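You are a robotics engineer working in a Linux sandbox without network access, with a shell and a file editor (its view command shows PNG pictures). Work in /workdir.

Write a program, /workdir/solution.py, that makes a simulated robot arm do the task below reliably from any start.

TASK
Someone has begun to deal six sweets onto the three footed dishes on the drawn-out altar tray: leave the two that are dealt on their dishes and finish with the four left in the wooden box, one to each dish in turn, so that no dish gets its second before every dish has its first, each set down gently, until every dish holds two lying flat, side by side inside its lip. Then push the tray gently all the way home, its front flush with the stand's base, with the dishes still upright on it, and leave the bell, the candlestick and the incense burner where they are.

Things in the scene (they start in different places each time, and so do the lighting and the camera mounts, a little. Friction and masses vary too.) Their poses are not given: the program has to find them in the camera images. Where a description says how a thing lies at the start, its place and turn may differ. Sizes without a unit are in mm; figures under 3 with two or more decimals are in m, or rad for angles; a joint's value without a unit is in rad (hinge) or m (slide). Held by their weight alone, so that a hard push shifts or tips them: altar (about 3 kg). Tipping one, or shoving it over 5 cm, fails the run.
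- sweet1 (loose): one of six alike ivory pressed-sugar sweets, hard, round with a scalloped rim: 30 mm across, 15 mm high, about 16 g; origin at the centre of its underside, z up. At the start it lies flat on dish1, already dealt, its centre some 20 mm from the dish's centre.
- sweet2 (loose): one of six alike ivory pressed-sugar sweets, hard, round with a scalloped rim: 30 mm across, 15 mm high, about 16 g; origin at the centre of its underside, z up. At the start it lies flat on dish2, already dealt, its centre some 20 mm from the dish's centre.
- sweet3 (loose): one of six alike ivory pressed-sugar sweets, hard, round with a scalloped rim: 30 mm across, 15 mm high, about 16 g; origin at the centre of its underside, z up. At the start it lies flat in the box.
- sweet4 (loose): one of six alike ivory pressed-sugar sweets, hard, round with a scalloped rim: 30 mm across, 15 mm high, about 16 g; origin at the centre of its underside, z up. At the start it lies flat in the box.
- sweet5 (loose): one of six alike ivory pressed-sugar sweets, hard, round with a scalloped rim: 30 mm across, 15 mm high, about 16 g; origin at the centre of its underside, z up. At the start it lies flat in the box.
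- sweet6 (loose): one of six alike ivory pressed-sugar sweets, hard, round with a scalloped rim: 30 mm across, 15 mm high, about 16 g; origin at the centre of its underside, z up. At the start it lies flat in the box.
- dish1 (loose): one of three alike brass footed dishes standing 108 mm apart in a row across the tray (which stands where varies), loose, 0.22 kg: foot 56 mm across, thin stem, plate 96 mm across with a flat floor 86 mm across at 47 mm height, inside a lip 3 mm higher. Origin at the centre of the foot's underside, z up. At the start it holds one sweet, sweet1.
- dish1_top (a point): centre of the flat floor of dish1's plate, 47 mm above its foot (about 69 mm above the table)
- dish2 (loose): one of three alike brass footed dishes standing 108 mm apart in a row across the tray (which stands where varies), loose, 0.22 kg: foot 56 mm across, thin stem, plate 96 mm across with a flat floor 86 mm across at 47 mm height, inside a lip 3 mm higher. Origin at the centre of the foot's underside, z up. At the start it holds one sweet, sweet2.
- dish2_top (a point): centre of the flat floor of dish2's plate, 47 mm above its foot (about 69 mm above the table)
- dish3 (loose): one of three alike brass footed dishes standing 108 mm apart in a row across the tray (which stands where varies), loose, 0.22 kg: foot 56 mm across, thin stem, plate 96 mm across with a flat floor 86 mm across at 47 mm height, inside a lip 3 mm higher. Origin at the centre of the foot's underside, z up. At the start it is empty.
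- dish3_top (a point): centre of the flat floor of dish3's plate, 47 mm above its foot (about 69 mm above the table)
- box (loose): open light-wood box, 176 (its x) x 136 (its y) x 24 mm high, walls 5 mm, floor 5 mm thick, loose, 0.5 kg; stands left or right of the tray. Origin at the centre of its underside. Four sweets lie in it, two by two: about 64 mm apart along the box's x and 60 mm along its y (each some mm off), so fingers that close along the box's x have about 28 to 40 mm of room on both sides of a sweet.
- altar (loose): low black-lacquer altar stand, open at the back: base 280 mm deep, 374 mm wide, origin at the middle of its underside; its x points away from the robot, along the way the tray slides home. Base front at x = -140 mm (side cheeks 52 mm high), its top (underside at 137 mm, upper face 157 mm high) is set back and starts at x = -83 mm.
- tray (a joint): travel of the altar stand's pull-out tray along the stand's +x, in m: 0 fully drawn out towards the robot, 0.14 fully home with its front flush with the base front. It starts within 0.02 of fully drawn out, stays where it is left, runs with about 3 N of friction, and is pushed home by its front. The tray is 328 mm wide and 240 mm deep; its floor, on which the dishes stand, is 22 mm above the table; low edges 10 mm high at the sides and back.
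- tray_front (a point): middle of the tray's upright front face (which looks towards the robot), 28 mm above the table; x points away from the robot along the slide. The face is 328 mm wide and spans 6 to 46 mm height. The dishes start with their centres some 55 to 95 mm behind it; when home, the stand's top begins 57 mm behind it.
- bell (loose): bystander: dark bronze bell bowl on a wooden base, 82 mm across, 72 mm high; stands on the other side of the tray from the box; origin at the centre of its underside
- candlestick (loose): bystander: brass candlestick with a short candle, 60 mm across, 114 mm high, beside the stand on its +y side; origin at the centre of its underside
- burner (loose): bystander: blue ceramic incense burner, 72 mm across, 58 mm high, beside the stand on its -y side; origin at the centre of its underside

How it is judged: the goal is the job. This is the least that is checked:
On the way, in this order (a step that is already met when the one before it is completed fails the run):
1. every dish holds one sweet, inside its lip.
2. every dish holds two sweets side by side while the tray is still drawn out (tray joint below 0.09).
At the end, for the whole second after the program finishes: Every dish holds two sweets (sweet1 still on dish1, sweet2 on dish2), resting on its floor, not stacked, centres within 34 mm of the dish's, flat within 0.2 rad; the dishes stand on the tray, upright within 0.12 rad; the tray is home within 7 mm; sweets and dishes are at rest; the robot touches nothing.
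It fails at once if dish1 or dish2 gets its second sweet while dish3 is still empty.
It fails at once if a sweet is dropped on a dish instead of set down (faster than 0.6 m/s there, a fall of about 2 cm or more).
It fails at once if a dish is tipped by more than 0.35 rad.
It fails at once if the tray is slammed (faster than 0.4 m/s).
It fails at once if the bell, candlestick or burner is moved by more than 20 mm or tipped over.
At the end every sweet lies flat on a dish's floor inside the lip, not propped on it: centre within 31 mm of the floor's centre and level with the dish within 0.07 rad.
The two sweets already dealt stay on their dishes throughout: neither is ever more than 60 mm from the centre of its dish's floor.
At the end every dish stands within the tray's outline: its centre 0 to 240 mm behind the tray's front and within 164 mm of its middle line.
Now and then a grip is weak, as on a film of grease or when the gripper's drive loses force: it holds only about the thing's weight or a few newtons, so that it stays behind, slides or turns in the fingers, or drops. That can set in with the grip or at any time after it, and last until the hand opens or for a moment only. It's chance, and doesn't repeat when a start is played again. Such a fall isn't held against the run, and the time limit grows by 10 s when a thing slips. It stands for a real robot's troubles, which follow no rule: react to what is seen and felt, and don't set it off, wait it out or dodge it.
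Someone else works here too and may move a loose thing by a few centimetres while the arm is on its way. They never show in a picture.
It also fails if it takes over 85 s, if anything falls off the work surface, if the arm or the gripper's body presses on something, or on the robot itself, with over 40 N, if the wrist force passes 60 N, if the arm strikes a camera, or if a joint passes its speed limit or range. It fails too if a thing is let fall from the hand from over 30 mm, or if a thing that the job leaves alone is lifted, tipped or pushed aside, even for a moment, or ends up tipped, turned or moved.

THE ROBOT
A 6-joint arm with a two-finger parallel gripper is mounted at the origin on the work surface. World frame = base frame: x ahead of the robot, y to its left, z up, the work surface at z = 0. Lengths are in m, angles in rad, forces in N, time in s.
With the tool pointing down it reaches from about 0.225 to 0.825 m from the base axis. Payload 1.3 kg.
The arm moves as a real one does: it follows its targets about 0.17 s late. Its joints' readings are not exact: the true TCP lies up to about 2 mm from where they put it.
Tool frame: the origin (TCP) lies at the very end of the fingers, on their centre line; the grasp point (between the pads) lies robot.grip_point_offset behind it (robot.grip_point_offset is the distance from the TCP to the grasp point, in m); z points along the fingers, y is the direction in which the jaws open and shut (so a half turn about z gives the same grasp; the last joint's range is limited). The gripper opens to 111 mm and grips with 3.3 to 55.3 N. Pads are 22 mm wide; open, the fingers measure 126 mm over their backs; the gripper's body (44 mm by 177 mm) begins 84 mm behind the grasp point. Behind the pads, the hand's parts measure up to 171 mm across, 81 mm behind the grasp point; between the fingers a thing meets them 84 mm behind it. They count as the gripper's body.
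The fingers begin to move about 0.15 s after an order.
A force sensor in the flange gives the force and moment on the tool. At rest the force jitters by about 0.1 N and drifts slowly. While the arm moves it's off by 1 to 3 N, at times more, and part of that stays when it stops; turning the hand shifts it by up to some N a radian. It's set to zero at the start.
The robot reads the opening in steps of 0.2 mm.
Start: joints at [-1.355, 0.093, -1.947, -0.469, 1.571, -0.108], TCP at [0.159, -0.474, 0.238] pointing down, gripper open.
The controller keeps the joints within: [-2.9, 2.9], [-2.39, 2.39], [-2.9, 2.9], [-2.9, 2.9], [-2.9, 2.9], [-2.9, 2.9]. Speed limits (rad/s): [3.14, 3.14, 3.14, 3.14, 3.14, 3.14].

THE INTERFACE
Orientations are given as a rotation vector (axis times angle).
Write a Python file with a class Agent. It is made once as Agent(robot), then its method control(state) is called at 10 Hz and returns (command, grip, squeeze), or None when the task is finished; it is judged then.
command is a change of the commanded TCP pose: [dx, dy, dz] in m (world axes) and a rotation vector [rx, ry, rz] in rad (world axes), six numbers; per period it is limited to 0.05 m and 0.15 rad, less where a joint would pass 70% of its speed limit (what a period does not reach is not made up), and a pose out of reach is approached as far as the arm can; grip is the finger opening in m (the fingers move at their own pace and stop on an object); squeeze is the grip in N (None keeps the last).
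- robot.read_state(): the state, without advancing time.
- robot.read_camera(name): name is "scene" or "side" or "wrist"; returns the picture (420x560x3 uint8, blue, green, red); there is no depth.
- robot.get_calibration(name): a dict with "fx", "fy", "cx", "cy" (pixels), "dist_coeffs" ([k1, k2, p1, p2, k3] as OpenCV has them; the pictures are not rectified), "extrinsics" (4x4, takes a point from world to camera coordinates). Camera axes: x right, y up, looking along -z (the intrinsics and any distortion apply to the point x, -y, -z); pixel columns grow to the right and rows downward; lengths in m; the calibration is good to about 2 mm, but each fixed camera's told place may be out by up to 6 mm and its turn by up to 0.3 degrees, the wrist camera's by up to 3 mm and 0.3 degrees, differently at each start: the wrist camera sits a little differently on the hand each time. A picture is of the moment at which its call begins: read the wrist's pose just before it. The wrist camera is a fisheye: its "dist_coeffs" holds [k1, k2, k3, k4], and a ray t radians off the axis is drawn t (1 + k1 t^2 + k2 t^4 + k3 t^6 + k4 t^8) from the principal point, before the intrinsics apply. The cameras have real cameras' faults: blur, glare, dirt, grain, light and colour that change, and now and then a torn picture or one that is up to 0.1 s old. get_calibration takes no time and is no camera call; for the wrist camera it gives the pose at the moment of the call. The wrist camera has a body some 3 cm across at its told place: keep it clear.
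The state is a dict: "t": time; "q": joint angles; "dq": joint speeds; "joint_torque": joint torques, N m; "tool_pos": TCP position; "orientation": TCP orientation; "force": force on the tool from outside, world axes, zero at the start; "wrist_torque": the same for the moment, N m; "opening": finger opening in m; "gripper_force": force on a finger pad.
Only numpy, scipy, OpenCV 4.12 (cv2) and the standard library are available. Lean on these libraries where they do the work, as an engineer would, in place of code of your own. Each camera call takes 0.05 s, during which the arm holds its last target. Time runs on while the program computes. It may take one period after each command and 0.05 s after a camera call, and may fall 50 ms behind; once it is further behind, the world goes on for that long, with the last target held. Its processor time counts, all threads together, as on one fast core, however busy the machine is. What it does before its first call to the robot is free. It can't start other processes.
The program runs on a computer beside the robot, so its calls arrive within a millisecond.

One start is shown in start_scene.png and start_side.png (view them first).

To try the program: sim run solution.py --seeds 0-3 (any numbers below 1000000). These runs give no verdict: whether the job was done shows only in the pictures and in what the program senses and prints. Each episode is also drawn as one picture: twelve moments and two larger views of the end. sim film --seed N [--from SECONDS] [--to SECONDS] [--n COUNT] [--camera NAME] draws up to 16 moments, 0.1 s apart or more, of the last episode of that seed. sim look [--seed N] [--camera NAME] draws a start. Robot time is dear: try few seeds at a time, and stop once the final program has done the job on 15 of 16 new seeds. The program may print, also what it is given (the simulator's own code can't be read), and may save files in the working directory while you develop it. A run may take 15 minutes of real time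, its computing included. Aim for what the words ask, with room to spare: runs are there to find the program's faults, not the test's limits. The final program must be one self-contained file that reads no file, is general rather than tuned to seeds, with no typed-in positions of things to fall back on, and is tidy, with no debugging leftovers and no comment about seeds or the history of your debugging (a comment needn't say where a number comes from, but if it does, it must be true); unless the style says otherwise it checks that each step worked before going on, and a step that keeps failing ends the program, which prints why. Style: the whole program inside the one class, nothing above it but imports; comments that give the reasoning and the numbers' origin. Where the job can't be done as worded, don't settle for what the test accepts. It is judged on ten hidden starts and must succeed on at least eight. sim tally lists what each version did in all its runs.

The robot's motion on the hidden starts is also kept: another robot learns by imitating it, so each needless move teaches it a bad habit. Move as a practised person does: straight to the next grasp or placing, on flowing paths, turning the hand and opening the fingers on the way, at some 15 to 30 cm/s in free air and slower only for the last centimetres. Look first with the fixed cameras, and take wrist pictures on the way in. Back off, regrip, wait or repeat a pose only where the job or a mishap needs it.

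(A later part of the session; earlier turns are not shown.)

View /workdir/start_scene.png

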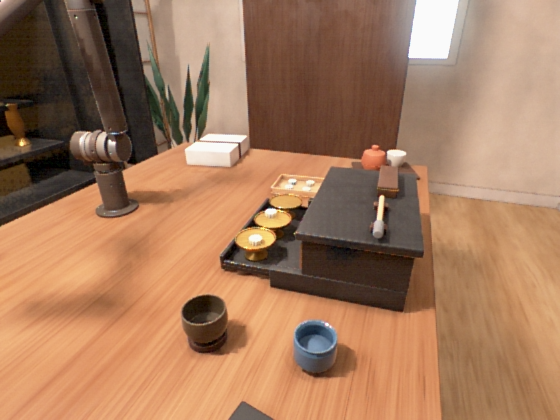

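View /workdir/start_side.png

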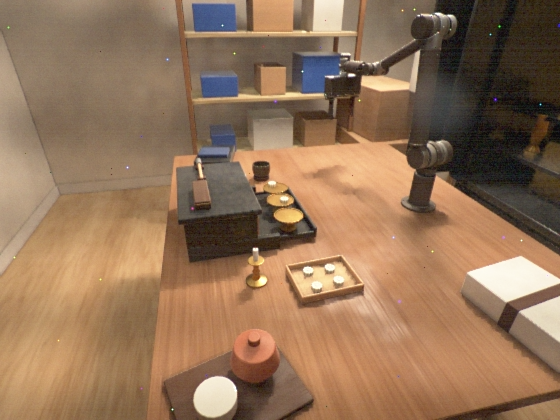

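```bash
cd /workdir; cat > solution.py <<'E'
from types import SimpleNamespace

import cv2
import numpy as np
from scipy.spatial.transform import Rotation


class Agent:
    """Deals the boxed sweets onto the three dishes, then pushes the tray home.

    Seeing: every thing has an outline of known size at a known height.  A picture is
    re-projected to a top view at that height, where the outline is a plain circle or
    rectangle, and is matched by edge direction, which hardly depends on the lighting.
    The fixed cameras give the layout; the wrist camera refines and re-checks each
    target on the way in, since somebody may have moved it.

    Moving: the job is a generator that yields one command per period.  The commanded
    velocity carries over from step to step of the job, so the moves run into each other.
    """

    # Sizes from the task description (m); heights are above the table.
    SWEET_R, SWEET_H = 0.015, 0.015
    DISH_R, DISH_FLOOR_R, DISH_FLOOR, DISH_RIM, DISH_PITCH = 0.048, 0.043, 0.069, 0.072, 0.108
    BOX_HALF, BOX_WALL, BOX_FLOOR, BOX_RIM = np.array([0.088, 0.068]), 0.005, 0.005, 0.024
    BOX_SLOT = np.array([0.032, 0.030])
    TRAY_HALF, TRAY_FLOOR, TRAY_EDGE, TRAY_RIM, TRAY_TRAVEL = 0.164, 0.022, 0.032, 0.046, 0.14
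    TOP_HEIGHT, TOP_SETBACK = 0.157, 0.057
    TOP_HALF = np.array([0.114, 0.195])  # the stand's top, measured in the pictures

    # The hand, from the robot's description: the body starts 81 mm behind the grasp point.
    PAD_HALF, FINGER_THICK, BODY_HALF, BODY_BEHIND = 0.011, 0.009, np.array([0.022, 0.0885]), 0.081
    REACH = 0.225, 0.825
    START = np.array([0.159, -0.474, 0.238])  # the arm's first target; its reading sags below it

    TIP_GAP = 0.004      # fingertips above a sweet's underside: clears the dish's 3 mm lip
    PICK_OPEN = 0.052    # 11 mm each side of a sweet, and more than that left outside in the box
    SLIM_OPEN = 0.042    # for letting go and for tight spots: stays inside the dish's lip
    HELD_MIN = 0.024     # a sweet holds the jaws 28 to 30 mm apart, even between its scallops
    SQUEEZE = 12.0       # N; ample for a hard 16 g sweet
    SEAT = 0.019         # from the dish's centre: 9 mm to the lip and to a sweet 20 mm opposite
    CRUISE = 0.118       # a carried sweet passes 30 mm over the dealt ones
    SPEED, CLIMB, BRAKE, ACCEL = 0.27, 0.18, 0.5, 0.8  # m/s and m/s^2 in free air
    LEVER = 0.22         # m of path that count like 1 rad of turning
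    PUSH_Z, PUSH_TILT = 0.025, 0.26  # mid-face; leaning back keeps hand and camera off the stand
    SWEET_SCORE = 0.45   # outline match above which something is a sweet
    MAX_MISHAPS = 6

    class GiveUp(Exception):
        """The job cannot be finished; the message says why."""

    def __init__(self, robot):
        cv2.setNumThreads(1)
        self.robot = robot
        self.body_gap = robot.grip_point_offset + self.BODY_BEHIND
        # Commanded pose (x, y, z, yaw, tilt) and its rate.  The hand starts facing outwards.
        self.pose = np.r_[self.START, np.arctan2(self.START[1], self.START[0]), 0.0]
        self.rate = np.zeros(5)
        self.grip = self.PICK_OPEN
        self.holding = False
        self.state = self.wrist = self.wrist_before = None
        self.period = 0.1
        self.moved_at = 0.0
        self.mishaps = 0
        self.steps = self.job()

    def control(self, state):
        self.state = state
        now = state["t"], self.robot.get_calibration("wrist")
        self.wrist_before, self.wrist = self.wrist or now, now
        self.period = 0.1
        try:
            return next(self.steps), self.grip, self.SQUEEZE
        except StopIteration:
            print("Done: two sweets on every dish and the tray is home.")
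        except self.GiveUp as reason:
            print(f"Stopped at {state['t']:.1f} s: {reason}")
        return None

    # ------------------------------------------------------------------ the job

    def job(self):
        self.survey()
        sweet = None
        while sweet is not None or min(dish.count for dish in self.dishes) < 2:
            sweet = sweet or self.boxed_sweet()
            if (yield from self.pick(sweet)) and (yield from self.place()):
                sweet = yield from self.check_placing()
            else:
                sweet = yield from self.recover()
        yield from self.push_tray_home()

    def mishap(self, what):
        print(f"{self.state['t']:.1f} s: {what}")
        self.mishaps += 1
        if self.mishaps > self.MAX_MISHAPS:
            raise self.GiveUp(f"too many mishaps, the last one: {what}")

    def boxed_sweet(self):
        """The sweet in the box that is nearest to the tray."""
        if self.box.count == 0:
            raise self.GiveUp("the box is empty but a dish still lacks a sweet")
        spots = [xy for xy, score in self.contents(self.box) if score > self.SWEET_SCORE]
        spots = spots or self.slots()
        return self.sweet_at(min(spots, key=lambda xy: self.dist(xy, self.tray.xy)), self.box)

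    def next_dish(self):
        """The emptiest dish; of equals the farthest, so no sweet is carried over a full one."""
        return min(self.dishes, key=lambda d: (d.count, -self.dist(d.xy, self.box.xy)))

    def pick(self, sweet):
        """Swoop onto a sweet, following it with the wrist camera, and grip it."""
        low = sweet.floor + self.TIP_GAP
        hover = sweet.floor + 0.032  # fingertips above the box's walls and the other sweets
        yaw, unseen, began = None, 0, self.state["t"]
        self.grip = max(self.grip, self.SLIM_OPEN)
        guard = self.force_guard()
        while True:
            tool = self.state["tool_pos"]
            away = self.dist(tool[:2], sweet.xy)
            if tool[2] > hover - 0.012 or not self.settled(sweet):
                if away < 0.14:
                    view = self.wrist_view()
                    self.track(view, [sweet.holder or self.box])
                    unseen = 0 if self.follow(sweet, view) else unseen + (away < 0.02)
                elif self.undecided_dishes():
                    self.track(self.wrist_view(), self.dishes)
                yaw, room = self.hand_yaw(sweet.xy, low, self.PICK_OPEN, yaw, sweet)
                if self.pose[2] > hover - 0.012:
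                    self.grip = self.PICK_OPEN if room > 0.004 else self.SLIM_OPEN
            if away < 0.003 and tool[2] < low + 0.003 and self.settled(sweet):
                break
            self.last_seen = sweet.xy
            if unseen > 6:
                return self.lose(sweet, "the sweet is not where it was")
            if next(guard) > 8 and tool[2] < hover:
                return self.lose(sweet, "the fingers came down on something")
            if self.state["t"] - began > 10:
                raise self.GiveUp("cannot line the hand up on a sweet")
            yield self.swoop(sweet.xy, yaw, low, hover, self.settled(sweet))
        self.grip, opening, began = 0.0, np.inf, self.state["t"]
        # The jaws are shut once they have left their open width and come to rest.
        while self.state["t"] - began < 1.2 and (
                opening > self.SLIM_OPEN - 0.005 or opening - self.state["opening"] > 0.001):
            opening = self.state["opening"]
            yield self.steer(sweet.xy, yaw, low)
        if not self.HELD_MIN < self.state["opening"] < 2 * self.SWEET_R + 0.005:
            return self.lose(sweet, "the jaws did not close on a sweet")
        self.take_out(sweet)
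        self.holding = True
        return True

    def take_out(self, sweet):
        self.launch = self.pose.copy()
        if sweet.holder:
            sweet.holder.count -= 1
            self.forget(sweet.holder, sweet.xy)

    def lose(self, sweet, why):
        self.take_out(sweet)
        self.mishap(why)
        return False

    def place(self):
        """Carry the held sweet to the dish whose turn it is and set it down."""
        low = self.DISH_FLOOR + self.TIP_GAP
        hover = low + self.SWEET_H + 0.010  # the held sweet is still above a dealt one
        dish = yaw = None
        began, guard = self.state["t"], self.force_guard()
        while True:
            tool = self.state["tool_pos"]
            self.last_seen = tool[:2]
            if self.state["opening"] < self.HELD_MIN:
                self.holding = False
                self.mishap("the sweet slipped out of the fingers")
                return False
            if dish is None or tool[2] > hover - 0.004 or not self.settled(dish):
                if dish and self.dist(tool[:2], dish.xy) < (0.25 if self.undecided_dishes() else 0.14):
                    self.track(self.wrist_view(), self.dishes + [self.tray])
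                if dish is not self.next_dish():
                    dish, yaw = self.next_dish(), None
                spot, yaw = self.seat(dish, low, yaw)
            over = self.dist(tool[:2], spot) < 0.004
            pressed = next(guard)
            # Touch-down is felt; failing that, the arm's reading is good to 2 mm.
            if over and (tool[2] < low - 0.001 or (tool[2] < low + 0.012 and pressed > 2.5)):
                break
            if self.state["t"] - began > 12:
                raise self.GiveUp("cannot line the sweet up over its dish")
            ready = self.settled(dish) and not self.undecided_dishes()
            yield self.swoop(spot, yaw, low - 0.002, hover, ready, creep=0.008)
        # The target runs ahead of the arm: take it back so that the sweet is not pressed on.
        rest = tool[2] - 0.0005
        self.grip, self.rate[:], began = self.SLIM_OPEN, 0.0, self.state["t"]
        while self.state["opening"] < self.SLIM_OPEN - 0.006:
            if self.state["t"] - began > 2:
                raise self.GiveUp("the jaws do not open")
            yield self.steer(spot, yaw, rest)
        self.holding, self.launch = False, self.pose.copy()
        self.forget(dish, spot)
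        dish.count += 1
        self.placed = self.sweet_at(spot, dish)
        return True

    def seat(self, dish, low, yaw):
        """Where on the dish the held sweet goes, and the hand's yaw for it."""
        if dish.count == 0:
            # On the camera's side, where it stays in view when the second one comes.
            yaw, _ = self.hand_yaw(dish.xy, low + 0.001, self.SLIM_OPEN, yaw)
            return dish.xy + self.SEAT * self.unit(yaw), yaw
        first = self.contents(dish)[0][0] - dish.xy
        offset = max(np.linalg.norm(first), 1e-6)
        # Opposite the first sweet, half-way between touching it and touching the lip.
        seat = (2 * self.SWEET_R - offset + self.DISH_FLOOR_R - self.SWEET_R) / 2
        spot = dish.xy - first / offset * min(seat, self.SEAT + 0.007)
        return spot, self.hand_yaw(spot, low + 0.001, self.SLIM_OPEN, yaw)[0]

    def check_placing(self):
        """Look back at the dish while leaving it.  Returns a sweet that needs redoing, if any."""
        dish, spot = self.placed.holder, self.placed.xy
        done = min(d.count for d in self.dishes) == 2
        onward = self.push_start() if done else self.box.xy
        for looks in range(14):
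            if self.state["tool_pos"][2] > self.launch[2] + 0.002 or looks > 2:
                self.track(self.wrist_view(), self.dishes + [self.tray])
            found = [xy for xy, score in self.contents(dish) if score > self.SWEET_SCORE]
            if len(found) == dish.count:
                sweet = self.misplaced(dish, spot)
                if sweet:
                    self.mishap("the sweet does not lie clear on the dish's floor")
                return sweet
            # Set off at once, and linger over the dish only if the sweet does not show.
            yield self.swoop(onward if looks < 5 else spot, self.pose[3], self.CRUISE, self.CRUISE)
        dish.count -= 1
        self.mishap("the sweet is not on the dish")
        return (yield from self.recover())

    def misplaced(self, dish, near):
        """The dish's sweet nearest to `near` if it is one too many, or on the lip or another."""
        spots = sorted((xy for xy, _ in self.contents(dish)), key=lambda xy: self.dist(xy, near))
        on_lip = self.dist(spots[0], dish.xy) > self.DISH_FLOOR_R - self.SWEET_R
        stacked = len(spots) > 1 and self.dist(*spots[:2]) < 2 * self.SWEET_R - 0.003
        early = dish.count > min(2, min(d.count for d in self.dishes) + 1)
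        return self.sweet_at(spots[0], dish) if on_lip or stacked or early else None

    def recover(self):
        """Find a lost sweet.  Returns it, or None if it fell to a good place on a dish."""
        centre, yaw = self.last_seen.copy(), self.pose[3]
        self.launch = self.pose.copy()
        before = {id(dish): [xy for xy, _ in self.contents(dish)] for dish in self.dishes}
        # A close look first, then wider ones from the side and with the hand turned.
        outward = np.arctan2(centre[1], centre[0])
        for height, back, heading in ((max(self.pose[2], 0.07), 0.0, yaw), (0.17, 0.07, outward),
                                      (0.2, 0.0, outward + 1.2), (0.2, 0.0, outward - 1.2)):
            goal, last, looks = centre - back * self.unit(outward), None, 0
            self.grip = self.PICK_OPEN
            while looks < 4:
                yield self.swoop(goal, heading, height, height)
                tool = self.state["tool_pos"]
                if tool[2] < height - 0.02 or np.abs(self.rate).max() > 0.12:
                    continue
                looks += 1
                view = self.wrist_view()
                self.track(view, self.dishes + [self.box])
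                sweet = self.stray(view, centre, before)
                if sweet and last and self.dist(sweet.xy, last.xy) < 0.006:  # it has come to rest
                    if sweet.holder:
                        sweet.holder.count += 1
                    if sweet.holder in (None, self.box):
                        return sweet
                    return self.misplaced(sweet.holder, sweet.xy)
                last = sweet
        raise self.GiveUp("a lost sweet cannot be found")

    def push_start(self):
        """Fingertips 25 mm short of the middle of the tray's front."""
        return self.tray.xy - (self.PAD_HALF + 0.025) * self.unit(self.tray.yaw)

    def push_tray_home(self):
        """Push with the shut fingers until the tray's end stop is felt."""
        yaw, began = self.tray.yaw, self.state["t"]
        axis = self.unit(yaw)
        while self.pose[2] > self.PUSH_Z + 0.008:
            if self.pose[2] > self.CRUISE - 0.015:
                self.grip = 0.0
            if self.state["tool_pos"][2] > self.DISH_RIM:
                self.track(self.wrist_view(), [self.tray])
            if self.state["t"] - began > 8:
                raise self.GiveUp("cannot get the hand in front of the tray")
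            yield self.swoop(self.push_start(), yaw, self.PUSH_Z, self.DISH_RIM - 0.01,
                             tilt=self.PUSH_TILT)
        start = self.push_start()
        touch = (self.tray.xy - start) @ axis - self.PAD_HALF
        # The stand was seen by the fixed cameras only (6 mm); the tray starts 120 to 140 mm out.
        home = touch + np.clip((self.home - self.tray.xy) @ axis,
                               self.TRAY_TRAVEL - 0.02, self.TRAY_TRAVEL)
        free, began = [], self.state["t"]
        while True:
            target = (self.pose[:2] - start) @ axis
            along = (self.state["tool_pos"][:2] - start) @ axis
            force = -self.state["force"] @ np.r_[axis, 0]
            if along < touch - 0.006 or not free:
                free.append(force)
            # The tray runs with 3 N; it takes well over 10 N to shift the 3 kg stand.
            if force - np.median(free[-4:]) > (9 if along > home - 0.02 else 15):
                break
            if along > home + 0.02 or self.state["t"] - began > 12:
                raise self.GiveUp("the tray's end stop was not felt where it should be")
            speed = min(0.04 + 2.5 * max(target - touch, 0), 0.12,
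                        0.015 + 2.5 * max(home - 0.008 - target, 0))
            yield self.steer(start + (target + speed * 0.1) * axis, yaw, self.PUSH_Z,
                             self.PUSH_TILT, direct=True)
        clear = start + (along - 0.035) * axis
        self.rate[:] = 0.0
        while self.dist(self.state["tool_pos"][:2], clear) > 0.006 and self.state["t"] - began < 15:
            yield self.steer(clear, yaw, self.PUSH_Z + 0.02, self.PUSH_TILT)
        if along < home - 0.012:
            raise self.GiveUp(f"the tray stuck {1000 * (home - along):.0f} mm short of home")

    # ------------------------------------------------------------------ moving

    def swoop(self, xy, yaw, low, hover, ready=True, creep=0.0, tilt=0.0):
        """One period of an arch: up from the last contact, across, and down onto the goal.

        The hand stays above `hover` until it is over the goal and `ready`, and rises again
        if the goal moves away.  The last `creep` metres down are slow.
        """
        here, z = self.pose[:2], self.pose[2]
        away = self.dist(here, xy) + 0.05 * abs(yaw - self.pose[3])
        lag = self.dist(self.state["tool_pos"][:2], xy)
        if away < 0.005 and ready and lag < 0.004 + 0.6 * max(self.state["tool_pos"][2] - hover, 0):
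            height = low
        else:
            height = min(hover + 1.2 * max(away - 0.005, 0), max(self.CRUISE, hover, z - 0.015))
        # Sideways only as far as the height gained allows: 15 mm straight up, then 45 degrees.
        leash = np.inf
        if height > z + 0.004:
            leash = max(z - self.launch[2] - 0.015, 0) + 0.5 * max(self.rate[2], 0) * self.period
            leash = max(1.6 * leash - self.dist(here, self.launch[:2]), 0)
            if z > self.CRUISE - 0.025:
                leash = np.inf
        sink = 0.03 + 3.0 * max(z - low - creep, 0) if creep else self.CLIMB
        return self.steer(xy, yaw, height, tilt, leash, sink)

    def steer(self, xy, yaw, z, tilt=0.0, leash=np.inf, sink=np.inf, direct=False):
        """One period towards a pose, within the speed and acceleration limits."""
        dt = self.period
        self.resync()
        scale = np.array([1, 1, 1, self.LEVER, self.LEVER])
        error = (np.r_[xy, z, yaw, tilt] - self.pose) * scale

        def braking(distance):
            half = self.BRAKE * dt / 2
            return min(np.sqrt(2 * self.BRAKE * distance + half ** 2) - half, distance / dt)

        # Travel and turn share one speed profile, so they end together.
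        across = error * [1, 1, 0, 1, 1]
        length = np.linalg.norm(across) + 1e-9
        wanted = across / length * min(braking(length), leash / dt)
        # At most 0.12 rad a period, which keeps the last joint below the controller's limiter.
        wanted /= max(1, np.linalg.norm(wanted[:2]) / self.SPEED,
                      np.linalg.norm(wanted[3:]) / self.LEVER * dt / 0.12)
        if direct:
            wanted[:2] = error[:2] / dt
        wanted[2] = np.clip(np.sign(error[2]) * braking(abs(error[2])),
                            -min(sink, self.CLIMB), self.CLIMB)
        change = wanted - self.rate * scale
        self.rate += change / scale / max(1, np.linalg.norm(change) / (self.ACCEL * dt))
        before = self.orientation(self.pose)
        step = self.rate * dt
        step[3] = np.clip(step[3], -0.13, 0.13)
        self.pose = self.pose + step
        if np.abs(step).max() > 0.0005:
            self.moved_at = self.state["t"]
        return np.r_[step[:3], (self.orientation(self.pose) * before.inv()).as_rotvec()]

    def resync(self):
        """The controller drops what a period does not reach; an arm at rest shows how much."""
        tool = self.state["tool_pos"]
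        if self.state["t"] - self.moved_at > 1.0 and self.dist(tool, self.pose[:3]) > 0.002:
            self.pose[:3] = tool
            self.moved_at = self.state["t"]

    @staticmethod
    def orientation(pose):
        """Fingers down, the camera's side facing `yaw`, the fingertips swung forward by `tilt`."""
        return Rotation.from_euler("ZYX", [pose[3], -pose[4], np.pi])

    def force_guard(self):
        """Yields the rise of the upward force over its recent level, as the sensor's zero wanders."""
        recent = []
        while True:
            recent.append(self.state["force"][2])
            yield recent[-1] - np.median(recent[-7:])

    def hand_yaw(self, xy, z, opening, current, target=None):
        """The yaw with room for fingers and body at (xy, z) that needs the least wrist turn.

        A `current` choice is kept unless another has clearly more room.  Returns (yaw, room).
        """
        outward = np.arctan2(xy[1], xy[0])
        easiest = self.pose[3] + outward - np.arctan2(self.pose[1], self.pose[0])
        # Within 2 rad of outward: well inside the last joint's range, camera away from the arm.
        yaws = np.r_[outward + np.linspace(-2, 2, 81), easiest if current is None else current]
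        points = self.obstacles(target)
        points = points[np.linalg.norm(points[:, :2] - xy, axis=1) < 0.12]
        dx, dy = (points[:, :2] - xy).T
        cos, sin = np.cos(yaws)[:, None], np.sin(yaws)[:, None]
        x, y = np.abs(cos * dx + sin * dy), np.abs(cos * dy - sin * dx)
        finger = np.maximum(x - self.PAD_HALF,
                            np.abs(y - (opening + self.FINGER_THICK) / 2) - self.FINGER_THICK / 2)
        body = np.maximum(x - self.BODY_HALF[0], y - self.BODY_HALF[1])
        gaps = np.minimum(np.where(points[:, 2] > z, finger, np.inf),
                          np.maximum(body, z + self.body_gap - points[:, 2]))
        room = gaps.min(axis=1, initial=0.012)  # more than 12 mm is no better
        # A millimetre of room is worth 0.15 rad of turning.
        best = np.argmax(150 * room[:-1] - np.abs(yaws[:-1] - easiest))
        if current is not None and room[-1] > room[best] - 0.004:
            best = -1
        return yaws[best], room[best]

    def obstacles(self, target):
        """Points (x, y, height) along the upper edges of everything but the target sweet."""
        edges = [(self.rectangle(self.BOX_HALF), self.box.xy, self.box.yaw, self.BOX_RIM),
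                 (self.rectangle(self.BOX_HALF - self.BOX_WALL), self.box.xy, self.box.yaw, self.BOX_RIM),
                 (self.rectangle(self.TOP_HALF), self.top, self.tray.yaw, self.TOP_HEIGHT),
                 (self.tray_front(), self.tray.xy, self.tray.yaw, self.TRAY_RIM),
                 (self.rectangle((0.12, self.TRAY_HALF)), self.tray.xy + 0.12 * self.unit(self.tray.yaw),
                  self.tray.yaw, self.TRAY_EDGE)]
        edges += [(self.circle(self.DISH_R), dish.xy, 0, self.DISH_RIM) for dish in self.dishes]
        edges += [(self.circle(radius), xy, 0, height) for xy, radius, height in self.bystanders]
        for holder in self.dishes + [self.box]:
            spots = [xy for xy, score in self.contents(holder) if score > self.SWEET_SCORE / 2]
            for xy in spots or (self.slots() if holder is self.box and holder.count else []):
                if target is None or self.dist(xy, target.xy) > 0.022:
                    edges.append((self.circle(self.SWEET_R), xy, 0, holder.floor + self.SWEET_H))
        return np.vstack([np.c_[xy + self.turned(shape[:, :2], yaw), np.full(len(shape), height)]
                          for shape, xy, yaw, height in edges])

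    # ------------------------------------------------------------------ what is where

    def survey(self):
        """The layout, from the two fixed cameras."""
        for _ in range(3):
            views = [SimpleNamespace(cal=self.robot.get_calibration(name), hand=None,
                                     picture=self.robot.read_camera(name)) for name in ("scene", "side")]
            problem = self.find_layout(views)
            if not problem:
                self.launch = self.pose * [1, 1, 0, 1, 1]
                return
        raise self.GiveUp(problem)

    def find_layout(self, views):
        """Searches the arm's reach ahead of it.  Returns what could not be found, if anything."""
        ahead = np.array([np.mean(self.REACH), 0.0])
        span = (self.REACH[1] - self.REACH[0]) / 2
        xy, yaw, score = self.find(views, self.rectangle(self.TOP_HALF), self.TOP_HEIGHT,
                                   ahead + (0.2, 0), (span, span), 0.004, np.linspace(-0.45, 0.45, 19))
        if score < 0.35:
            return "the altar stand is not to be seen"
        self.top, yaw, _ = self.find(views, self.rectangle(self.TOP_HALF), self.TOP_HEIGHT,
                                     xy, (0.012, 0.012), 0.002, yaw + np.linspace(-0.04, 0.04, 9))
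        axis, left = self.unit(yaw), self.unit(yaw + np.pi / 2)
        self.home = self.top - (self.TOP_HALF[0] + self.TOP_SETBACK) * axis
        self.tray = self.thing(self.home - (self.TRAY_TRAVEL - 0.01) * axis, yaw=yaw)
        self.tray.xy = self.find_tray(views)[0]

        self.dishes = []
        for place in (-1, 0, 1):
            guess = self.tray.xy + 0.075 * axis + place * self.DISH_PITCH * left
            xy, _, score = self.find(views, self.circle(self.DISH_R), self.DISH_RIM, guess,
                                     (0.04, 0.04), 0.002)
            if score < 0.3:
                return "a dish is not to be seen on the tray"
            self.dishes.append(self.holder(xy, 0.0, self.DISH_FLOOR, 0, np.full(2, self.DISH_FLOOR_R)))

        # Each side of the tray is searched with the camera that stands on that side.
        beside = []
        for side in (-1, 1):
            near = [max(views, key=lambda view: side * self.eye(view.cal)[:2] @ left)]
            centre = self.tray.xy + side * (self.TRAY_HALF + 0.26) * left
            beside.append((near, centre, self.find(near, self.box_rim(), self.BOX_RIM, centre, (0.22, 0.22),
                                                   0.003, np.linspace(-0.7, 0.7, 15))))
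        near, _, (xy, box_yaw, score) = max(beside, key=lambda entry: entry[2][2])
        if score < 0.35:
            return "the box is not to be seen"
        xy, box_yaw, _ = self.find(near, self.box_rim(), self.BOX_RIM, xy, (0.01, 0.01), 0.002,
                                   box_yaw + np.linspace(-0.06, 0.06, 5))
        self.box = self.holder(xy, box_yaw, self.BOX_FLOOR, 4, self.BOX_HALF - self.BOX_WALL)
        self.look_into(self.box, near[0], xy, box_yaw, weight=0.2)
        for dish in self.dishes:
            for view in views:
                xy, _, score = self.find([view], self.circle(self.DISH_R), self.DISH_RIM, dish.xy,
                                         (0.012, 0.012), 0.002)
                self.look_into(dish, view, xy, 0.0, weight=0.1)
        self.first_round = True
        self.rank_dishes()

        # Of the bystanders only the candle is as tall as the hand's body is over the box.
        xy, _, score = self.find(beside[1][0], self.circle(0.030), 0.004,
                                 self.home + 0.06 * axis + (self.TOP_HALF[1] + 0.2) * left, (0.16, 0.17), 0.002)
        self.bystanders = [(xy, 0.030, 0.08), (xy, 0.012, 0.114)] if score > 0.4 else []
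        return None

    @staticmethod
    def thing(xy, **more):
        """Something tracked: place, the place's variance, and when the wrist camera last saw it."""
        return SimpleNamespace(xy=np.array(xy), variance=0.008 ** 2, seen=-np.inf, **more)

    def sweet_at(self, xy, holder, floor=None):
        return self.thing(xy, holder=holder, floor=holder.floor if holder else floor)

    def holder(self, xy, yaw, floor, count, half):
        """A dish or the box, with a 1 mm map of the evidence for sweets, fixed to its floor."""
        shape = 2 * np.round(half / 0.001).astype(int) + 1
        return self.thing(xy, yaw=yaw, floor=floor, count=count, half=half,
                          evidence=np.zeros(shape), weight=np.full(shape, 0.02))

    def slots(self):
        """Where the box's sweets are said to lie, for when none can be made out from afar."""
        corners = np.array([(-1, -1), (-1, 1), (1, -1), (1, 1)])
        return list(self.box.xy + self.turned(corners * self.BOX_SLOT, self.box.yaw))

    def contents(self, holder, extra=0):
        """(place, score) of the holder's sweets: the best peaks of its evidence."""
        peaks = self.peaks(holder.evidence / holder.weight, 0.001, holder.count + extra)
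        return [(holder.xy + self.turned(at, holder.yaw), score) for at, score in peaks]

    def forget(self, holder, xy):
        """Drop the evidence around a place where a sweet has just come or gone."""
        at = self.turned(xy - holder.xy, -holder.yaw)
        near = np.linalg.norm(self.grid(holder.half, 0.001) - at, axis=-1) < 0.022
        holder.evidence[near], holder.weight[near] = 0.0, 0.02

    def rank_dishes(self):
        """At first two dishes hold a sweet: the one with the least evidence is the empty one."""
        scores = [(dish.evidence / dish.weight).max() for dish in self.dishes]
        for dish, score in zip(self.dishes, scores):
            dish.count = int(score > min(scores))

    def undecided_dishes(self):
        """True until the empty dish is known beyond doubt."""
        if not self.first_round:
            return False
        empty, *dealt = sorted((dish.evidence / dish.weight).max() for dish in self.dishes)
        return dealt[0] < self.SWEET_SCORE or dealt[0] - empty < 0.2

    def settled(self, thing):
        """Seen lately, and known to about 2 mm."""
        return thing.variance < 0.002 ** 2 and self.state["t"] - thing.seen < 2.0

    def track(self, view, things):
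        """Update the tray, the dishes or the box from a wrist picture."""
        for thing in things:
            if self.dist(thing.xy, self.eye(view.cal)[:2]) > 0.3:
                continue
            if thing is self.tray:
                xy, score = self.find_tray([view])
                # From in front the camera would see the foot of the face instead of its top.
                if score > 0.5 and (self.eye(view.cal)[:2] - xy) @ self.unit(thing.yaw) > 0.01:
                    self.update(thing, xy, self.TRAY_RIM, view)
                continue
            if thing is self.box:
                shape, z, step, yaws = self.box_rim(), self.BOX_RIM, 0.002, np.linspace(-0.12, 0.12, 5)
            else:
                shape, z, step, yaws = self.circle(self.DISH_R), self.DISH_RIM, 0.0015, np.zeros(1)
            xy, yaw, score = self.find([view], shape, z, thing.xy, (0.055, 0.055), step, thing.yaw + yaws)
            if score > 0.45:
                thing.yaw = yaw
                self.update(thing, xy, z, view)
                self.look_into(thing, view, xy, yaw)
        if self.first_round:
            if sum(dish.count for dish in self.dishes) == 2:
                self.rank_dishes()
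            else:
                self.first_round = False

    def follow(self, sweet, view):
        """Update the target from a wrist picture; False if it does not show."""
        top = sweet.floor + self.SWEET_H
        scores, visible = self.sweet_map(view, top, sweet.xy, (0.07, 0.07))
        spots = [sweet.xy + at for at, score in self.peaks(scores, 0.001, 4) if score > self.SWEET_SCORE]
        if sweet.holder is self.box:
            spots = [xy for xy in spots if self.inside(xy, self.box.xy, self.box.yaw, self.BOX_HALF)]
        elif sweet.holder:
            spots = [xy for xy in spots if self.dist(xy, sweet.xy) < 0.02]
        if not spots:
            return False
        xy = min(spots, key=lambda xy: self.dist(xy, sweet.xy))
        # Behind a finger the target has not gone away, so a neighbour must not replace it.
        if self.dist(xy, sweet.xy) > 0.025 and visible[55:86, 55:86].min() < 0.8:
            return False
        self.update(sweet, xy, top, view)
        return True

    def update(self, thing, xy, z, view):
        """Kalman step.  A picture may be 0.1 s old, so it counts less the faster the view sweeps."""
        (then, old), (now, new) = self.wrist_before, self.wrist
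        ray = old["extrinsics"][:3, :3].T @ new["extrinsics"][:3, :3] @ (np.r_[xy, z] - self.eye(new))
        earlier = self.eye(old) + ray * (z - self.eye(old)[2]) / ray[2]
        sweep = self.dist(earlier[:2], xy) * 0.1 / max(now - then, 0.1)
        noise = (0.006 * self.dist(np.r_[xy, z], self.eye(new))) ** 2 + (0.3 * sweep) ** 2
        thing.variance += 0.0007 ** 2
        if self.dist(xy, thing.xy) > 0.004 + sweep + 2 * np.sqrt(thing.variance):
            thing.xy, thing.variance = xy, noise + 0.003 ** 2  # moved; a second look confirms it
        else:
            gain = thing.variance / (thing.variance + noise)
            thing.xy, thing.variance = thing.xy + gain * (xy - thing.xy), (1 - gain) * thing.variance
        thing.seen = now

    def look_into(self, holder, view, xy, yaw, weight=1.0):
        """Add a picture's evidence, aligned on the holder as found in that same picture."""
        scores, visible = self.sweet_map(view, holder.floor + self.SWEET_H, xy, holder.half, yaw)
        reach = self.grid(holder.half, 0.001)
        if holder.floor == self.DISH_FLOOR:
            scores[np.linalg.norm(reach, axis=-1) > self.DISH_FLOOR_R - 0.002] = 0
        fresh = weight * np.clip((visible - 0.5) / 0.4, 0, 1)
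        keep = 1 - 0.4 * fresh  # older looks fade, so that changes show within a few pictures
        holder.evidence = keep * holder.evidence + fresh * scores
        holder.weight = keep * holder.weight + fresh

    def stray(self, view, centre, before):
        """The likeliest sweet near `centre` that is not accounted for, or None."""
        found = []
        for holder in self.dishes + [self.box]:
            spots = self.contents(holder, extra=1)
            if spots[-1][1] > self.SWEET_SCORE:
                known = before.get(id(holder))
                xy, score = max(spots, key=lambda spot: min(self.dist(spot[0], k) for k in known)
                                if known else -self.dist(spot[0], centre))
                found.append((score, self.sweet_at(xy, holder)))
        tray_centre = self.tray.xy + 0.12 * self.unit(self.tray.yaw)
        for floor in (0.0, self.TRAY_FLOOR):
            top = floor + self.SWEET_H
            scores, _ = self.sweet_map(view, top, centre, (0.21, 0.21), step=0.0015)
            for at, score in self.peaks(scores, 0.0015, 8):
                xy = centre + at
                # Seen along the same ray, a sweet on a dish would appear here as well.
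                eye = self.eye(view.cal)
                raised = xy + (eye[:2] - xy) * (self.DISH_FLOOR - floor) / (eye[2] - top)
                if (score > self.SWEET_SCORE + 0.1
                        and self.inside(xy, tray_centre, self.tray.yaw, (0.12, self.TRAY_HALF)) == (floor > 0)
                        and not self.inside(xy, self.box.xy, self.box.yaw, self.BOX_HALF)
                        and all(self.dist(raised, dish.xy) > self.DISH_R for dish in self.dishes)
                        and all(self.dist(xy, at) > 0.06 for at, _, _ in self.bystanders)):
                    found.append((score, self.sweet_at(xy, None, floor)))
        return max(found, key=lambda entry: entry[0])[1] if found else None

    # ------------------------------------------------------------------ seeing

    def wrist_view(self):
        """A wrist picture with a mask of the hand; it lengthens this period by 0.05 s."""
        cal, picture = self.wrist[1], self.robot.read_camera("wrist")
        self.period += 0.05
        tool = Rotation.from_rotvec(self.state["orientation"])

        def pixels(points):
            return np.round(self.project(cal, tool.apply(points) + self.state["tool_pos"])).astype(np.int32)

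        # Tool-frame outlines, measured in the pictures and a few mm generous.
        jaw, hand = self.state["opening"] / 2, np.zeros(picture.shape[:2], np.uint8)
        parts = [[(x, side * (jaw + y), z) for z, half, back in levels
                  for x in (-half, half) for y in (-0.002, back)]
                 for side in (-1, 1)
                 for levels in (((0.002, 0.013, 0.009), (-0.08, 0.016, 0.015)),
                                ((-0.076, 0.016, 0.04), (-0.095, 0.02, 0.04)))]
        if self.holding:
            parts.append([(x, y, z) for x, y, _ in self.circle(self.SWEET_R + 0.005)
                          for z in (self.TIP_GAP, self.TIP_GAP - self.SWEET_H)])
        for part in parts:
            cv2.fillConvexPoly(hand, cv2.convexHull(pixels(part)), 1)
        hand[pixels([(0.025, y, -0.09) for y in (-0.085, 0, 0.085)])[:, 1].min():] = 1
        return SimpleNamespace(cal=cal, picture=picture, hand=hand)

    def find_tray(self, views):
        """Middle of the tray's front, as (place, score): the step from bright table to black."""
        # The strip searched runs along the slide only; the tray cannot move sideways.
        total, half = 0, (0.024, 0.0)
        for view in views:
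            edges, valid = self.edges(view, self.TRAY_RIM - 0.002, self.tray.xy, (0.03, self.TRAY_HALF),
                                      0.001, self.tray.yaw, channel=2)
            total = total - edges[0].sum(axis=1) / np.maximum(valid.sum(axis=1), 0.4 * valid.shape[1])
        at, score = self.peaks(total[6:-6, None] / len(views), 0.001, 1)[0]
        return self.tray.xy + at[0] * self.unit(self.tray.yaw), score

    def find(self, views, shape, z, centre, half, step, yaws=(0.0,)):
        """Best (place, yaw, score) of an outline at height z within +-half of centre."""
        margin = np.linalg.norm(shape[:, :2], axis=1).max() + step
        fields = [self.edges(view, z, centre, np.add(half, margin), step) for view in views]
        edges = sum(field[0] for field in fields) / len(views)
        valid = sum(field[1] for field in fields) / len(views)
        fits = []
        for yaw in yaws:
            outline = np.c_[self.turned(shape[:, :2], yaw), 2 * (shape[:, 2] + yaw)]
            fits.append(self.peaks(self.match(edges, valid, outline, half, step)[0], step, 1)[0])
        best = int(np.argmax([score for _, score in fits]))
        yaw = yaws[best]
        if 0 < best < len(yaws) - 1:
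            yaw += (yaws[1] - yaws[0]) * self.vertex(*(score for _, score in fits[best - 1:best + 2]))
        return centre + fits[best][0], yaw, fits[best][1]

    def sweet_map(self, view, top, centre, half, yaw=0.0, step=0.001):
        """How much each place looks like the middle of a sweet's top, and how visible it is.

        Ivory is bluer than wood, brass and lacquer, so the blue channel falls off outwards
        all round the rim, whose mean radius over the scallops is 1 mm less than the sweet's.
        """
        edges, valid = self.edges(view, top, centre, np.add(half, self.SWEET_R + step), step, yaw, channel=0)
        return self.match(-edges, valid, self.circle(self.SWEET_R - 0.001), half, step)

    def edges(self, view, z, centre, half, step, yaw=0.0, channel=None):
        """Edge directions in a top view at height z (rows along x), and where they are valid.

        With a channel they are unit gradients.  Without, they are (cos, sin) of twice the
        gradient's angle over all colours, which ignores which side is the brighter.
        """
        ground = centre + self.turned(self.grid(half, step), yaw)
        pixels = self.project(view.cal, np.dstack([ground, np.full(ground.shape[:2], z)])).astype(np.float32)
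        picture = view.picture if channel is None else view.picture[:, :, channel]
        top = cv2.GaussianBlur(cv2.remap(picture, pixels, None, cv2.INTER_LINEAR).astype(np.float32),
                               (0, 0), 0.8 if channel is None else 1.1)
        hidden = np.zeros(picture.shape[:2], np.uint8) if view.hand is None else view.hand
        hidden = cv2.remap(hidden, pixels, None, cv2.INTER_NEAREST, borderValue=1)
        valid = 1 - cv2.dilate(hidden, np.ones((3, 3), np.uint8)).astype(np.float32)
        gx, gy = cv2.Sobel(top, -1, 0, 1, scale=1 / 8), cv2.Sobel(top, -1, 1, 0, scale=1 / 8)
        grain = 3.0 ** 2  # slopes under some 3 grey levels a cell are wood grain or noise
        if channel is not None:
            return np.array([gx, gy]) / np.sqrt(gx * gx + gy * gy + grain) * valid, valid
        xx, yy, xy = (cv2.transform(p, np.full((1, 3), 1 / 3)) for p in (gx * gx, gy * gy, gx * gy))
        return np.array([xx - yy, 2 * xy]) / (xx + yy + grain) * valid, valid

    @staticmethod
    def match(edges, valid, outline, half, step):
        """Mean agreement (at best 1) of the edges with an outline (x, y, angle) slid over +-half.

        Hidden parts do not count against it unless they are over a third.  Also returns the
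        visible share.
        """
        size = np.array(valid.shape) - 2 * np.round(np.divide(half, step)).astype(int)
        cells = tuple((np.round(outline[:, :2] / step).astype(int) + size // 2).T)
        sums = []
        for field, weights in zip((*edges, valid), (np.cos(outline[:, 2]), np.sin(outline[:, 2]), 1.0)):
            kernel = np.zeros(size, np.float32)
            np.add.at(kernel, cells, weights / len(outline))
            sums.append(cv2.matchTemplate(field, kernel, cv2.TM_CCORR))
        return (sums[0] + sums[1]) / np.maximum(sums[2], 0.67), sums[2]

    def peaks(self, scores, step, count):
        """The best (offset from the map's middle, score), at least 20 mm apart."""
        smooth = cv2.GaussianBlur(scores.astype(np.float32), (0, 0), 0.7)
        padded, found = np.pad(smooth, 1, mode="edge"), []
        for _ in range(count):
            _, score, _, (j, i) = cv2.minMaxLoc(smooth)
            at = i + self.vertex(*padded[i:i + 3, j + 1]), j + self.vertex(*padded[i + 1, j:j + 3])
            found.append(((np.array(at) - np.array(smooth.shape) // 2) * step, score))
            cv2.circle(smooth, (j, i), round(0.02 / step), -1.0, -1)
        return found

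    @staticmethod
    def vertex(before, peak, after):
        """Offset, in samples, of the top of the parabola through three samples."""
        return float(np.clip((before - after) / min(2 * (before - 2 * peak + after), -1e-9), -0.5, 0.5))

    @staticmethod
    def project(cal, points):
        """World points to pixels.  Written out, as OpenCV's versions also work out Jacobians."""
        camera = points @ cal["extrinsics"][:3, :3].T + cal["extrinsics"][:3, 3]
        x, y, z, k = camera[..., 0], -camera[..., 1], -camera[..., 2], cal["dist_coeffs"]
        if len(k) == 4:
            radius = np.sqrt(x * x + y * y) + 1e-9
            angle = np.arctan2(radius, z)
            gain = angle * np.polyval([*k[::-1], 1], angle * angle) / radius
            u, v = x * gain, y * gain
        else:
            x, y = x / z, y / z
            r2 = np.minimum(x * x + y * y, 1.5)  # beyond the picture the polynomial folds back
            gain = np.polyval([k[4], k[1], k[0], 1], r2)
            u = x * gain + 2 * k[2] * x * y + k[3] * (r2 + 2 * x * x)
            v = y * gain + 2 * k[3] * x * y + k[2] * (r2 + 2 * y * y)
        return np.stack([u * cal["fx"] + cal["cx"], v * cal["fy"] + cal["cy"]], axis=-1)

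    # ------------------------------------------------------------------ geometry

    @staticmethod
    def circle(radius):
        """Outline points (x, y, direction of the outward normal)."""
        angles = np.linspace(0, 2 * np.pi, 72, endpoint=False)
        return np.c_[radius * np.cos(angles), radius * np.sin(angles), angles]

    @staticmethod
    def rectangle(half):
        a, b = half
        along_x, along_y = np.linspace(-a, a, int(a / 0.002)), np.linspace(-b, b, int(b / 0.002))
        return np.vstack([np.column_stack(np.broadcast_arrays(*side)) for side in (
            (a, along_y, 0), (along_x, b, np.pi / 2), (-a, along_y, np.pi), (along_x, -b, -np.pi / 2))])

    def box_rim(self):
        return np.vstack([self.rectangle(self.BOX_HALF), self.rectangle(self.BOX_HALF - self.BOX_WALL)])

    def tray_front(self):
        return self.rectangle((0.004, self.TRAY_HALF)) + (0.004, 0, 0)

    @staticmethod
    def grid(half, step):
        nx, ny = np.round(np.divide(half, step)).astype(int)
        return np.moveaxis(np.mgrid[-nx:nx + 1, -ny:ny + 1], 0, -1) * step

    @staticmethod
    def turned(points, yaw):
        return points @ np.array([[np.cos(yaw), np.sin(yaw)], [-np.sin(yaw), np.cos(yaw)]])

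    def inside(self, xy, centre, yaw, half):
        return bool(np.all(np.abs(self.turned(xy - centre, -yaw)) < half))

    @staticmethod
    def eye(cal):
        return -cal["extrinsics"][:3, :3].T @ cal["extrinsics"][:3, 3]

    @staticmethod
    def unit(angle):
        return np.array([np.cos(angle), np.sin(angle)])

    @staticmethod
    def dist(a, b):
        return float(np.linalg.norm(np.subtract(a, b)))
E
cd dev; cat > survey.py <<'E'
from lib import *
import sys,time,glob; sys.path.insert(0,'..')
from solution import Agent
from types import SimpleNamespace as NS
o=[]
for s in range(20):
    d=pickle.load(open(f'../data/s0_{s}.pkl','rb'))
    A=Agent(NS(grip_point_offset=.0115)); sc=[]
    f=A.find
    def find(*a,**k):
        r=f(*a,**k); sc.append(round(r[2],2)); return r
    A.find=find
    V=[NS(cal=d[c][0],picture=d[c][1][0],hand=None) for c in ('scene','side')]
    t=time.process_time(); p=A.find_layout(V); t=time.process_time()-t
    ax=A.unit(A.tray.yaw)
    print(s,p,'%.2fs'%t,sc[:8],sc[-1],'yaw %.3f out %.3f'%(A.tray.yaw,(A.home-A.tray.xy)@ax),np.array([A.turned(x.xy-A.tray.xy,-A.tray.yaw) for x in A.dishes]).ravel().round(3),
      np.array([(x.evidence/x.weight).max() for x in A.dishes]).round(2),np.array([x[1] for x in A.contents(A.box)]).round(2), A.bystanders and round(A.dist(A.bystanders[0][0],A.box.xy),3))
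    im=np.hstack([v.picture for v in V]).copy()
    for k,v in enumerate(V):
        for u in A.project(v.cal,A.obstacles(None)): 
            if 0<u[0]<559 and 0<u[1]<419: im[int(u[1]+.5),int(u[0]+.5)+560*k]=(0,255,0)
    o.append(np.hstack([im[140:400,40:440],im[140:400,700:1000]]))
cv2.imwrite('../data/v.png',grid(o[:15],3))
E
python3 survey.py
```

View /workdir/data/v.png

```text
0 None 0.37s [0.62, 0.6, 0.54, 0.68, 0.59, 0.25, 0.76, 0.73] 0.56 yaw -0.078 out 0.127 [ 0.061 -0.109  0.076 -0.     0.076  0.105] [0.23 0.51 0.68] [0.87 0.86 0.86 0.85] 0.21
1 None 0.37s [0.54, 0.53, 0.62, 0.67, 0.66, 0.75, 0.27, 0.78] 0.65 yaw 0.074 out 0.134 [ 0.078 -0.102  0.068  0.013  0.074  0.123] [0.83 0.24 0.78] [0.88 0.87 0.87 0.85] 0.818
2 None 0.35s [0.54, 0.47, 0.42, 0.51, 0.45, 0.33, 0.7, 0.72] 0.57 yaw -0.062 out 0.125 [ 0.065 -0.104  0.063  0.008  0.065  0.11 ] [0.23 0.83 0.81] [0.87 0.86 0.86 0.86] 0.253
3 None 0.29s [0.58, 0.59, 0.55, 0.66, 0.6, 0.78, 0.25, 0.78] 0.53 yaw 0.013 out 0.141 [ 0.084 -0.101  0.077  0.004  0.081  0.112] [0.76 0.81 0.25] [0.88 0.88 0.86 0.85] 0.67
4 None 0.34s [0.6, 0.53, 0.44, 0.54, 0.54, 0.79, 0.25, 0.78] 0.57 yaw -0.065 out 0.135 [ 0.075 -0.094  0.075  0.011  0.073  0.119] [0.83 0.27 0.79] [0.86 0.86 0.84 0.83] 0.66
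5 None 0.37s [0.6, 0.62, 0.61, 0.73, 0.57, 0.31, 0.65, 0.58] 0.62 yaw -0.035 out 0.137 [ 0.086 -0.103  0.086  0.004  0.076  0.108] [0.67 0.33 0.68] [0.47 0.39 0.35 0.35] 0.239
6 None 0.29s [0.59, 0.57, 0.5, 0.58, 0.57, 0.81, 0.26, 0.8] 0.62 yaw -0.017 out 0.125 [ 0.072 -0.101  0.059 -0.002  0.067  0.113] [0.85 0.23 0.82] [0.88 0.88 0.87 0.86] 0.787
7 None 0.27s [0.66, 0.62, 0.58, 0.65, 0.69, 0.29, 0.76, 0.74] 0.62 yaw -0.044 out 0.139 [ 0.077 -0.107  0.079 -0.002  0.087  0.101] [0.27 0.78 0.81] [0.84 0.82 0.78 0.78] 0.173
8 None 0.27s [0.63, 0.56, 0.37, 0.5, 0.48, 0.74, 0.24, 0.75] 0.59 yaw 0.046 out 0.119 [ 0.062 -0.1    0.069 -0.     0.065  0.107] [0.74 0.76 0.28] [0.6  0.54 0.54 0.42] 0.757
9 None 0.31s [0.49, 0.37, 0.45, 0.51, 0.52, 0.77, 0.23, 0.82] 0.61 yaw 0.066 out 0.124 [ 0.061 -0.099  0.069  0.015  0.081  0.122] [0.23 0.69 0.82] [0.89 0.89 0.87 0.86] 0.7
10 None 0.29s [0.56, 0.53, 0.62, 0.8, 0.62, 0.33, 0.76, 0.74] 0.51 yaw -0.055 out 0.132 [ 0.076 -0.099  0.079  0.011  0.066  0.117] [0.71 0.82 0.29] [0.88 0.88 0.88 0.87] 0.182
11 None 0.29s [0.6, 0.49, 0.52, 0.67, 0.61, 0.74, 0.26, 0.73] 0.66 yaw -0.070 out 0.143 [ 0.078 -0.114  0.089 -0.007  0.091  0.101] [0.29 0.8  0.84] [0.87 0.86 0.86 0.85] 0.657
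12 None 0.29s [0.7, 0.67, 0.52, 0.63, 0.53, 0.31, 0.72, 0.74] 0.62 yaw -0.051 out 0.136 [ 0.074 -0.114  0.082 -0.006  0.072  0.108] [0.31 0.78 0.83] [0.89 0.88 0.88 0.87] 0.249
13 None 0.28s [0.59, 0.59, 0.59, 0.73, 0.68, 0.39, 0.69, 0.74] 0.45 yaw -0.043 out 0.142 [ 0.081 -0.11   0.09  -0.008  0.089  0.101] [0.26 0.81 0.75] [0.88 0.88 0.88 0.87] 0.22
14 None 0.30s [0.69, 0.58, 0.62, 0.57, 0.52, 0.36, 0.73, 0.76] 0.51 yaw 0.064 out 0.133 [ 0.073 -0.106  0.071  0.009  0.078  0.112] [0.35 0.74 0.82] [0.87 0.85 0.85 0.85] 0.345
15 None 0.37s [0.52, 0.46, 0.49, 0.61, 0.56, 0.35, 0.7, 0.76] 0.59 yaw -0.071 out 0.132 [ 0.078 -0.103  0.079  0.017  0.065  0.125] [0.2  0.77 0.8 ] [0.89 0.89 0.88 0.87] 0.24
16 None 0.36s [0.65, 0.65, 0.61, 0.69, 0.69, 0.59, 0.3, 0.57] 0.54 yaw -0.026 out 0.132 [ 0.076 -0.096  0.078  0.004  0.066  0.114] [0.68 0.77 0.21] [0.77 0.77 0.75 0.75] 0.774
17 None 0.26s [0.53, 0.53, 0.47, 0.54, 0.62, 0.32, 0.74, 0.75] 0.49 yaw -0.024 out 0.138 [ 0.087 -0.109  0.072 -0.001  0.077  0.104] [0.52 0.62 0.31] [0.85 0.84 0.84 0.84] 0.274
18 None 0.27s [0.56, 0.54, 0.42, 0.41, 0.46, 0.32, 0.81, 0.82] 0.48 yaw -0.065 out 0.123 [ 0.074 -0.096  0.061  0.006  0.065  0.126] [0.64 0.22 0.83] [0.82 0.81 0.79 0.78] 0.38
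19 None 0.28s [0.59, 0.5, 0.41, 0.6, 0.6, 0.31, 0.77, 0.79] 0.57 yaw -0.074 out 0.145 [ 0.081 -0.108  0.096 -0.002  0.092  0.105] [0.7  0.31 0.81] [0.89 0.89 0.87 0.87] 0.35
```

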